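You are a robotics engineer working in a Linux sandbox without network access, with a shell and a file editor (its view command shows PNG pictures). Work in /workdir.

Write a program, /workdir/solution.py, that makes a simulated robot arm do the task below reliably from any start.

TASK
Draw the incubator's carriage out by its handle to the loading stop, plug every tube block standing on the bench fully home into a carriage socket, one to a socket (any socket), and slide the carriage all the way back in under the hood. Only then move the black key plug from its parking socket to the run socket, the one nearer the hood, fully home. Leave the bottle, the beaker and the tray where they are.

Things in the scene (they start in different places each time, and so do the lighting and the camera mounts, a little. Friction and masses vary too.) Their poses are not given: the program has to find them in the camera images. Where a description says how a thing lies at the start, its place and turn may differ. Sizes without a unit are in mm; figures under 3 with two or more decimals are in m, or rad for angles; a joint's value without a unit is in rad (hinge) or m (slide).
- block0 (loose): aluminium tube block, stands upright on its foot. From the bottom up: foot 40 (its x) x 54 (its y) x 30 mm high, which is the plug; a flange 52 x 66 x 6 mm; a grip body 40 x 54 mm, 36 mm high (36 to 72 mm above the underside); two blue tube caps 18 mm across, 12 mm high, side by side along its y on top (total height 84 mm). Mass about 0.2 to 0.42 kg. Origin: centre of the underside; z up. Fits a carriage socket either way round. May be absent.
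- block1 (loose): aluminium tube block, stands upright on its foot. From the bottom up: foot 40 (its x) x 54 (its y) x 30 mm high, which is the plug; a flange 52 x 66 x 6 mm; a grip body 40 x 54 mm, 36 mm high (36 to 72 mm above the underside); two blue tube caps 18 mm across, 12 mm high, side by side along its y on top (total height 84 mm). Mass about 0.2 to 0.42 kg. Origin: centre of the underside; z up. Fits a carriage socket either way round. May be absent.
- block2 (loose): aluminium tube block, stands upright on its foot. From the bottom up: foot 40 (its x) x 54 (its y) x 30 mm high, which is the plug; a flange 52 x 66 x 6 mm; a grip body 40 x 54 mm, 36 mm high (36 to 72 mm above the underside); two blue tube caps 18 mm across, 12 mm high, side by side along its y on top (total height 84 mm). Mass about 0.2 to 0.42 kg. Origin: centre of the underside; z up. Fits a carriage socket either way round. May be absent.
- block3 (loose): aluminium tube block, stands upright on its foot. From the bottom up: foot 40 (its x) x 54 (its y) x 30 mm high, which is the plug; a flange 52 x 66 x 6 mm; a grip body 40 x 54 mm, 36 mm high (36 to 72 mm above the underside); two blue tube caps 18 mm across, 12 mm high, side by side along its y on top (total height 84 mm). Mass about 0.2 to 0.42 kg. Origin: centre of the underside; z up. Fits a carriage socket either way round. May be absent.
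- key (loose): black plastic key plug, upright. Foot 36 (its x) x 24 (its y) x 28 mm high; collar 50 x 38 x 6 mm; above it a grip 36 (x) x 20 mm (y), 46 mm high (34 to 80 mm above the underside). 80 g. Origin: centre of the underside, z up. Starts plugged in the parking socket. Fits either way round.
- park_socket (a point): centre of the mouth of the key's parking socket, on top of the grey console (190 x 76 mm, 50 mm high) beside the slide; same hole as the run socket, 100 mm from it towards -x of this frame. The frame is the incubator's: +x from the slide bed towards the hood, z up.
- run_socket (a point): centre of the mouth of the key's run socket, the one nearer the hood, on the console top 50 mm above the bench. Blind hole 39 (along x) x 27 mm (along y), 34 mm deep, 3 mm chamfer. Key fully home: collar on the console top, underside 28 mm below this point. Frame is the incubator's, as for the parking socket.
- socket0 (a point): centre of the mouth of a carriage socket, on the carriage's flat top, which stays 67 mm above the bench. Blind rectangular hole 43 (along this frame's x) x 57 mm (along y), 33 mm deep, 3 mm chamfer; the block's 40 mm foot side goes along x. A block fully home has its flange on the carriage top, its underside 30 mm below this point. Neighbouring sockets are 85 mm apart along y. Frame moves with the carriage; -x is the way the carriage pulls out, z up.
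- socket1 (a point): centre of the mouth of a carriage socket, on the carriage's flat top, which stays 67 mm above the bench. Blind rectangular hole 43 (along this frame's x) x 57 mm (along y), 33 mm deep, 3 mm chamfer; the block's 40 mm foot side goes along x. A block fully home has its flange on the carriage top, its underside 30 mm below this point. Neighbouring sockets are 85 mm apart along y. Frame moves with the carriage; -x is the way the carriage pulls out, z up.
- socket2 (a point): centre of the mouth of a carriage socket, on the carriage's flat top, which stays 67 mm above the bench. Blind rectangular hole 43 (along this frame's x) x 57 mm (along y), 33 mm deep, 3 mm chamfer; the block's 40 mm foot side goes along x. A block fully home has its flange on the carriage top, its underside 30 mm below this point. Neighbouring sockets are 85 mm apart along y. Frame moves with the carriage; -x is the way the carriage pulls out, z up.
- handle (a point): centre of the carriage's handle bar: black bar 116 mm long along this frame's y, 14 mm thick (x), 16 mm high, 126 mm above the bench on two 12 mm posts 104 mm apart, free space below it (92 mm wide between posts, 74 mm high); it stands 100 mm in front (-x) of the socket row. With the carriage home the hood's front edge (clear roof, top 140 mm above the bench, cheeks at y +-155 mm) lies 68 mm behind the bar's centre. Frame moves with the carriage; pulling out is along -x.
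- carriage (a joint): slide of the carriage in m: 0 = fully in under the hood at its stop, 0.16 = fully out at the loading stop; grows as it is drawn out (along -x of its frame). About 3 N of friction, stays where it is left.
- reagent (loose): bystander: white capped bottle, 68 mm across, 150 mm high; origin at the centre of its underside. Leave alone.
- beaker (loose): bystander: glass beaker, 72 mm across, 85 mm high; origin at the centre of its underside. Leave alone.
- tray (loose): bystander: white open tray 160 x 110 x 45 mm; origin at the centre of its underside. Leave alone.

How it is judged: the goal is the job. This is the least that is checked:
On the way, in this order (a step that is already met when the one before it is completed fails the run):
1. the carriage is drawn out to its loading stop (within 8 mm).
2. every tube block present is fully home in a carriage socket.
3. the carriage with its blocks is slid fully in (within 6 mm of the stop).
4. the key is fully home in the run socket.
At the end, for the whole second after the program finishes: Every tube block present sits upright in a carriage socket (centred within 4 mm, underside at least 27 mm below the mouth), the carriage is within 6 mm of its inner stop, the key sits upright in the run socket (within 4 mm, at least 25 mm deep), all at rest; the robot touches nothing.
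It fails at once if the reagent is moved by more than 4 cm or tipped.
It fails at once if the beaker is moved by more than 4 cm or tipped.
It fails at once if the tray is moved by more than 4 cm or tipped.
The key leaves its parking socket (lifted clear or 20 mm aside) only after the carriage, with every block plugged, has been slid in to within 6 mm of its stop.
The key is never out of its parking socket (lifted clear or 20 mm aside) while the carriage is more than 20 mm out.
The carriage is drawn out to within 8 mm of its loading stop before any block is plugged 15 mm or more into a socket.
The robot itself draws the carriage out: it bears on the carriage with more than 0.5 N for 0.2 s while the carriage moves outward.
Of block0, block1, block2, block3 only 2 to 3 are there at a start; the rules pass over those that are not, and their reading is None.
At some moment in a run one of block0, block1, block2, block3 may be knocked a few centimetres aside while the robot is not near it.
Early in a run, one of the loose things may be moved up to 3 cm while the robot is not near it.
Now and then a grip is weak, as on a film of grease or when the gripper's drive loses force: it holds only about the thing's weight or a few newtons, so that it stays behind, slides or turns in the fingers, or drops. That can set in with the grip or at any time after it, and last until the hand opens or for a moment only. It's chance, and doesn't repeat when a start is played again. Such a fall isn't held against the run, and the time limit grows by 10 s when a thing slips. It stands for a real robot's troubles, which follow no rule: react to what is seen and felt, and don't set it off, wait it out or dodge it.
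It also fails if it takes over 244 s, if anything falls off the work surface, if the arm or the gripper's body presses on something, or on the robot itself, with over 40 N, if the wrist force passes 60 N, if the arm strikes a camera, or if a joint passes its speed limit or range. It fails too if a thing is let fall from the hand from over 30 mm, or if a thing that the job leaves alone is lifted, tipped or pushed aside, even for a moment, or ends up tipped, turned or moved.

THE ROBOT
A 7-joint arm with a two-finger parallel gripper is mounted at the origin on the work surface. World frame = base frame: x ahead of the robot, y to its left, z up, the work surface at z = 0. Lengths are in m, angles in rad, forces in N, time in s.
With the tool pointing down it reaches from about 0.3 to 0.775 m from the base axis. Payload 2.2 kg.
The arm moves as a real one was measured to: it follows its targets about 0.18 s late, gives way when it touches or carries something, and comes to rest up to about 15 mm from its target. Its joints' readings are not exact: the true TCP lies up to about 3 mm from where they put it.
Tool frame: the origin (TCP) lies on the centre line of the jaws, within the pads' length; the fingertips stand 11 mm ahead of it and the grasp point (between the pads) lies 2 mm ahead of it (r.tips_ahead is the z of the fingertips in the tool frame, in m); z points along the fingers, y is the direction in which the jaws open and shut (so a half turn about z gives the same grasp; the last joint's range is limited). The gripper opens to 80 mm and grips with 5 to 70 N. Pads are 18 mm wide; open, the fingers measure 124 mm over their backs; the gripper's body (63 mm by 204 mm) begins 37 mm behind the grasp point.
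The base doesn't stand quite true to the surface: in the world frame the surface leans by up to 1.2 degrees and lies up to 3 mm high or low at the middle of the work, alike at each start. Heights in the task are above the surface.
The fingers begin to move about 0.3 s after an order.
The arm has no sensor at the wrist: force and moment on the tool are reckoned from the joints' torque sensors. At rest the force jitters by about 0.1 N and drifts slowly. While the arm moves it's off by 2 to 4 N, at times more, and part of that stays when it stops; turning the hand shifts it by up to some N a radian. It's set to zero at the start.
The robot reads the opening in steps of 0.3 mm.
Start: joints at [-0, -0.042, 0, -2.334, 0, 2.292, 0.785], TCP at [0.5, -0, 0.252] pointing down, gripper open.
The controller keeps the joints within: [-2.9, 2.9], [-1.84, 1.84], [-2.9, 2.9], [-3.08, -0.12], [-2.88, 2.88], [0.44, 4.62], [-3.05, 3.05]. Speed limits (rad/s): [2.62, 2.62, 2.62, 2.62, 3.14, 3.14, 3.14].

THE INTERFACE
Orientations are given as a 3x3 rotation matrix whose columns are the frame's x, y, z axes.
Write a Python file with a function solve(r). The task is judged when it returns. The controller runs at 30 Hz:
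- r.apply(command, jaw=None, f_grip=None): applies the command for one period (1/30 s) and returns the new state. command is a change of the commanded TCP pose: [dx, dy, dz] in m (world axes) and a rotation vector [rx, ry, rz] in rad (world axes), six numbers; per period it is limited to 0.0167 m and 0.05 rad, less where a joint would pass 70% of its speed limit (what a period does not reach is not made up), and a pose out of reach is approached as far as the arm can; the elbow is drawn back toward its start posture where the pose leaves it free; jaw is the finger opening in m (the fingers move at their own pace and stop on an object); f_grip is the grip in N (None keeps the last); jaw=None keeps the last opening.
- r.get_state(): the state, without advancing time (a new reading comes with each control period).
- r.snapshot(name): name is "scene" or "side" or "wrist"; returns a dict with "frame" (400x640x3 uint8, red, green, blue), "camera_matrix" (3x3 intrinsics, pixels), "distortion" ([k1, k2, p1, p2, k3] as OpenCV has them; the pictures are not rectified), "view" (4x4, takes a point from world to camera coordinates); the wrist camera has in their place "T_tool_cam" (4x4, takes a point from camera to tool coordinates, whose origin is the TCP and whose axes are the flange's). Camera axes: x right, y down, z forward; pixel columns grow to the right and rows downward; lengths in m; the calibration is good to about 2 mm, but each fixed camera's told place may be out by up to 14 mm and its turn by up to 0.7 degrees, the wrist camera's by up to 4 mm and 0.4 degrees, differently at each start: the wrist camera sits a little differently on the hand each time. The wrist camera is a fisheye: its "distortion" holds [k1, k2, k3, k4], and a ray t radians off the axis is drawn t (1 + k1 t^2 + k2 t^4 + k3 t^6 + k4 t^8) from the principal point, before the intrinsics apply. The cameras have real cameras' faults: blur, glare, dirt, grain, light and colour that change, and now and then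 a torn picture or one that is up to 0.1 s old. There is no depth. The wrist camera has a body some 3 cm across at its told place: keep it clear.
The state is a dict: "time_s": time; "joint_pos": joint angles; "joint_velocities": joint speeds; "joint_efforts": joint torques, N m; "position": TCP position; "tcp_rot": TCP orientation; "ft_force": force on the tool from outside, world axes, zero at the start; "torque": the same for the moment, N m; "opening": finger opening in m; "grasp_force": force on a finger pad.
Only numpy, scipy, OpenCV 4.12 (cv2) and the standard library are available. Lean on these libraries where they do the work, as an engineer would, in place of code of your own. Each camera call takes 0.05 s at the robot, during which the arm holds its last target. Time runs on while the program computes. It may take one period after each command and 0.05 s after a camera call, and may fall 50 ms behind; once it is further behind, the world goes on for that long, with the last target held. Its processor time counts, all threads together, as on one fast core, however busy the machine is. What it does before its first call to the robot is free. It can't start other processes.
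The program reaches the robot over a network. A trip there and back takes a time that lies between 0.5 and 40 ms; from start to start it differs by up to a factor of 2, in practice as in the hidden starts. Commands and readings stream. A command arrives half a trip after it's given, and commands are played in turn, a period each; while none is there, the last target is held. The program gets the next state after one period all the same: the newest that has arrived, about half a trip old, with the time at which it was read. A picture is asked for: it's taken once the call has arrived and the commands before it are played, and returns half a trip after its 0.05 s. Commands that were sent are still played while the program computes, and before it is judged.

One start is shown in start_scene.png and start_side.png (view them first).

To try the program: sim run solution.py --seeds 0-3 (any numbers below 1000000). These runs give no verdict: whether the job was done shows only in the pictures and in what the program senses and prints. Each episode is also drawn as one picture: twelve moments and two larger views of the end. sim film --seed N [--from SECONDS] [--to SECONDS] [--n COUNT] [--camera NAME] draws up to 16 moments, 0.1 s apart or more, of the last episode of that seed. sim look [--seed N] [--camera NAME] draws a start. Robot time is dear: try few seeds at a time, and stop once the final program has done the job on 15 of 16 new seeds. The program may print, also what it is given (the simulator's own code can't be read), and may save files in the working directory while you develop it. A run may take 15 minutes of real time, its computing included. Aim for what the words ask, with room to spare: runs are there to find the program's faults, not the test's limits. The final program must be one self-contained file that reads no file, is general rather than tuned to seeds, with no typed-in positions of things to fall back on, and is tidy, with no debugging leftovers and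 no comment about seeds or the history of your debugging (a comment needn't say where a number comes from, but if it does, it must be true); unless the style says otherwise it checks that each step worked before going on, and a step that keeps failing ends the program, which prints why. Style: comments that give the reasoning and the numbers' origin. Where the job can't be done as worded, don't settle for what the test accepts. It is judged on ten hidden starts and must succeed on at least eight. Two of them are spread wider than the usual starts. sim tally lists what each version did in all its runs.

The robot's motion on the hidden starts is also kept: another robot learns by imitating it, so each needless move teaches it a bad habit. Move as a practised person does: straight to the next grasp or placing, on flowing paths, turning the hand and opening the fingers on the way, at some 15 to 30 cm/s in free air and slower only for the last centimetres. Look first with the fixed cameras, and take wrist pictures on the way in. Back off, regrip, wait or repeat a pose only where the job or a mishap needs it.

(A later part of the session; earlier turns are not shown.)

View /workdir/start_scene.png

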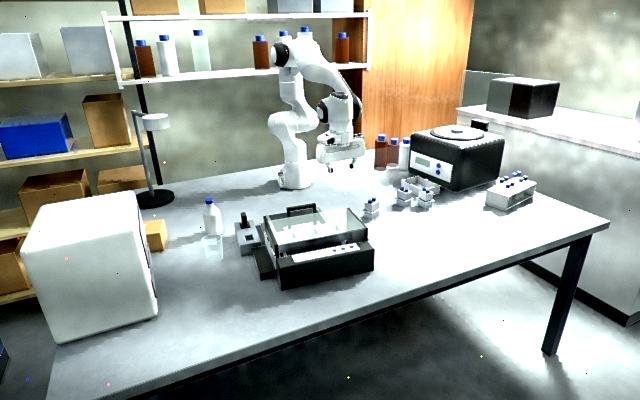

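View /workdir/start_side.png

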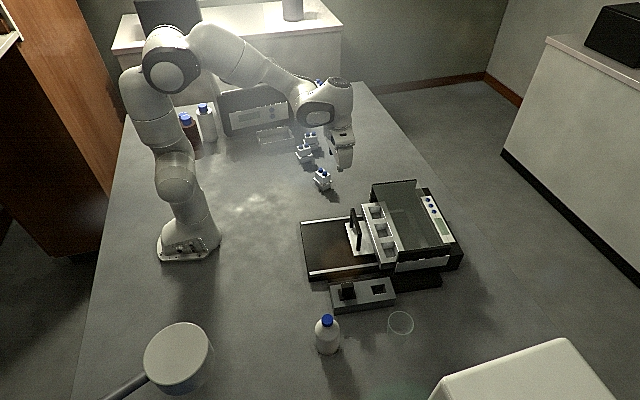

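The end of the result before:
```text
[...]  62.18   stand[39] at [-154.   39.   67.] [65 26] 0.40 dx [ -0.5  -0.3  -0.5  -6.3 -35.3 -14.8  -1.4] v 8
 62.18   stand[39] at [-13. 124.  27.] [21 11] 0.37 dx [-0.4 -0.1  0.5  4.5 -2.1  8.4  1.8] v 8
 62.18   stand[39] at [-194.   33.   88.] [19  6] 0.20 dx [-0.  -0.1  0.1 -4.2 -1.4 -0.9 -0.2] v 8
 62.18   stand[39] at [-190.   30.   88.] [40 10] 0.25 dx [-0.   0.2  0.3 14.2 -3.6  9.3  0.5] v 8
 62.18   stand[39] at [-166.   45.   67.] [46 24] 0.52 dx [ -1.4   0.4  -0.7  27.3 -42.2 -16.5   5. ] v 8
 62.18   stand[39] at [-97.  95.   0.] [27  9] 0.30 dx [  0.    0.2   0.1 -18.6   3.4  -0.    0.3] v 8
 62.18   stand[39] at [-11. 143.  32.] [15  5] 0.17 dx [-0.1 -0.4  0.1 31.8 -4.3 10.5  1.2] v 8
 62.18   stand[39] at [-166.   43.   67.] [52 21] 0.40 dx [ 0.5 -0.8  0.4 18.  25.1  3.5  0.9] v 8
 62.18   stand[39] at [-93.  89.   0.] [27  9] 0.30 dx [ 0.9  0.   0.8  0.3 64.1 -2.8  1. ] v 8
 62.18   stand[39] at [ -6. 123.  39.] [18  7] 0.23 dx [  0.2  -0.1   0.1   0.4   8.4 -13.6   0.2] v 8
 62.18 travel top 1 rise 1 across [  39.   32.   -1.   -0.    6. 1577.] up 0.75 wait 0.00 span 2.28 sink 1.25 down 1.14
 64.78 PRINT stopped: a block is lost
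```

```bash
cd /workdir; python3 - <<'P'
import pickle,cv2,numpy as np
L,S,F,T=pickle.load(open('data/run_4.pkl','rb'))
print([(i,S[i]['name']) for i in range(18,24)])
ims=[S[i]['frame'][...,::-1] for i in (19,20,21,22)]
cv2.imwrite('m1.png',cv2.resize(np.vstack([np.hstack(ims[:2]),np.hstack(ims[2:])]),None,fx=1.4,fy=1.4))
P
```

View /workdir/m1.png

```text
[(18, 'wrist'), (19, 'scene'), (20, 'side'), (21, 'side'), (22, 'wrist'), (23, 'wrist')]
```

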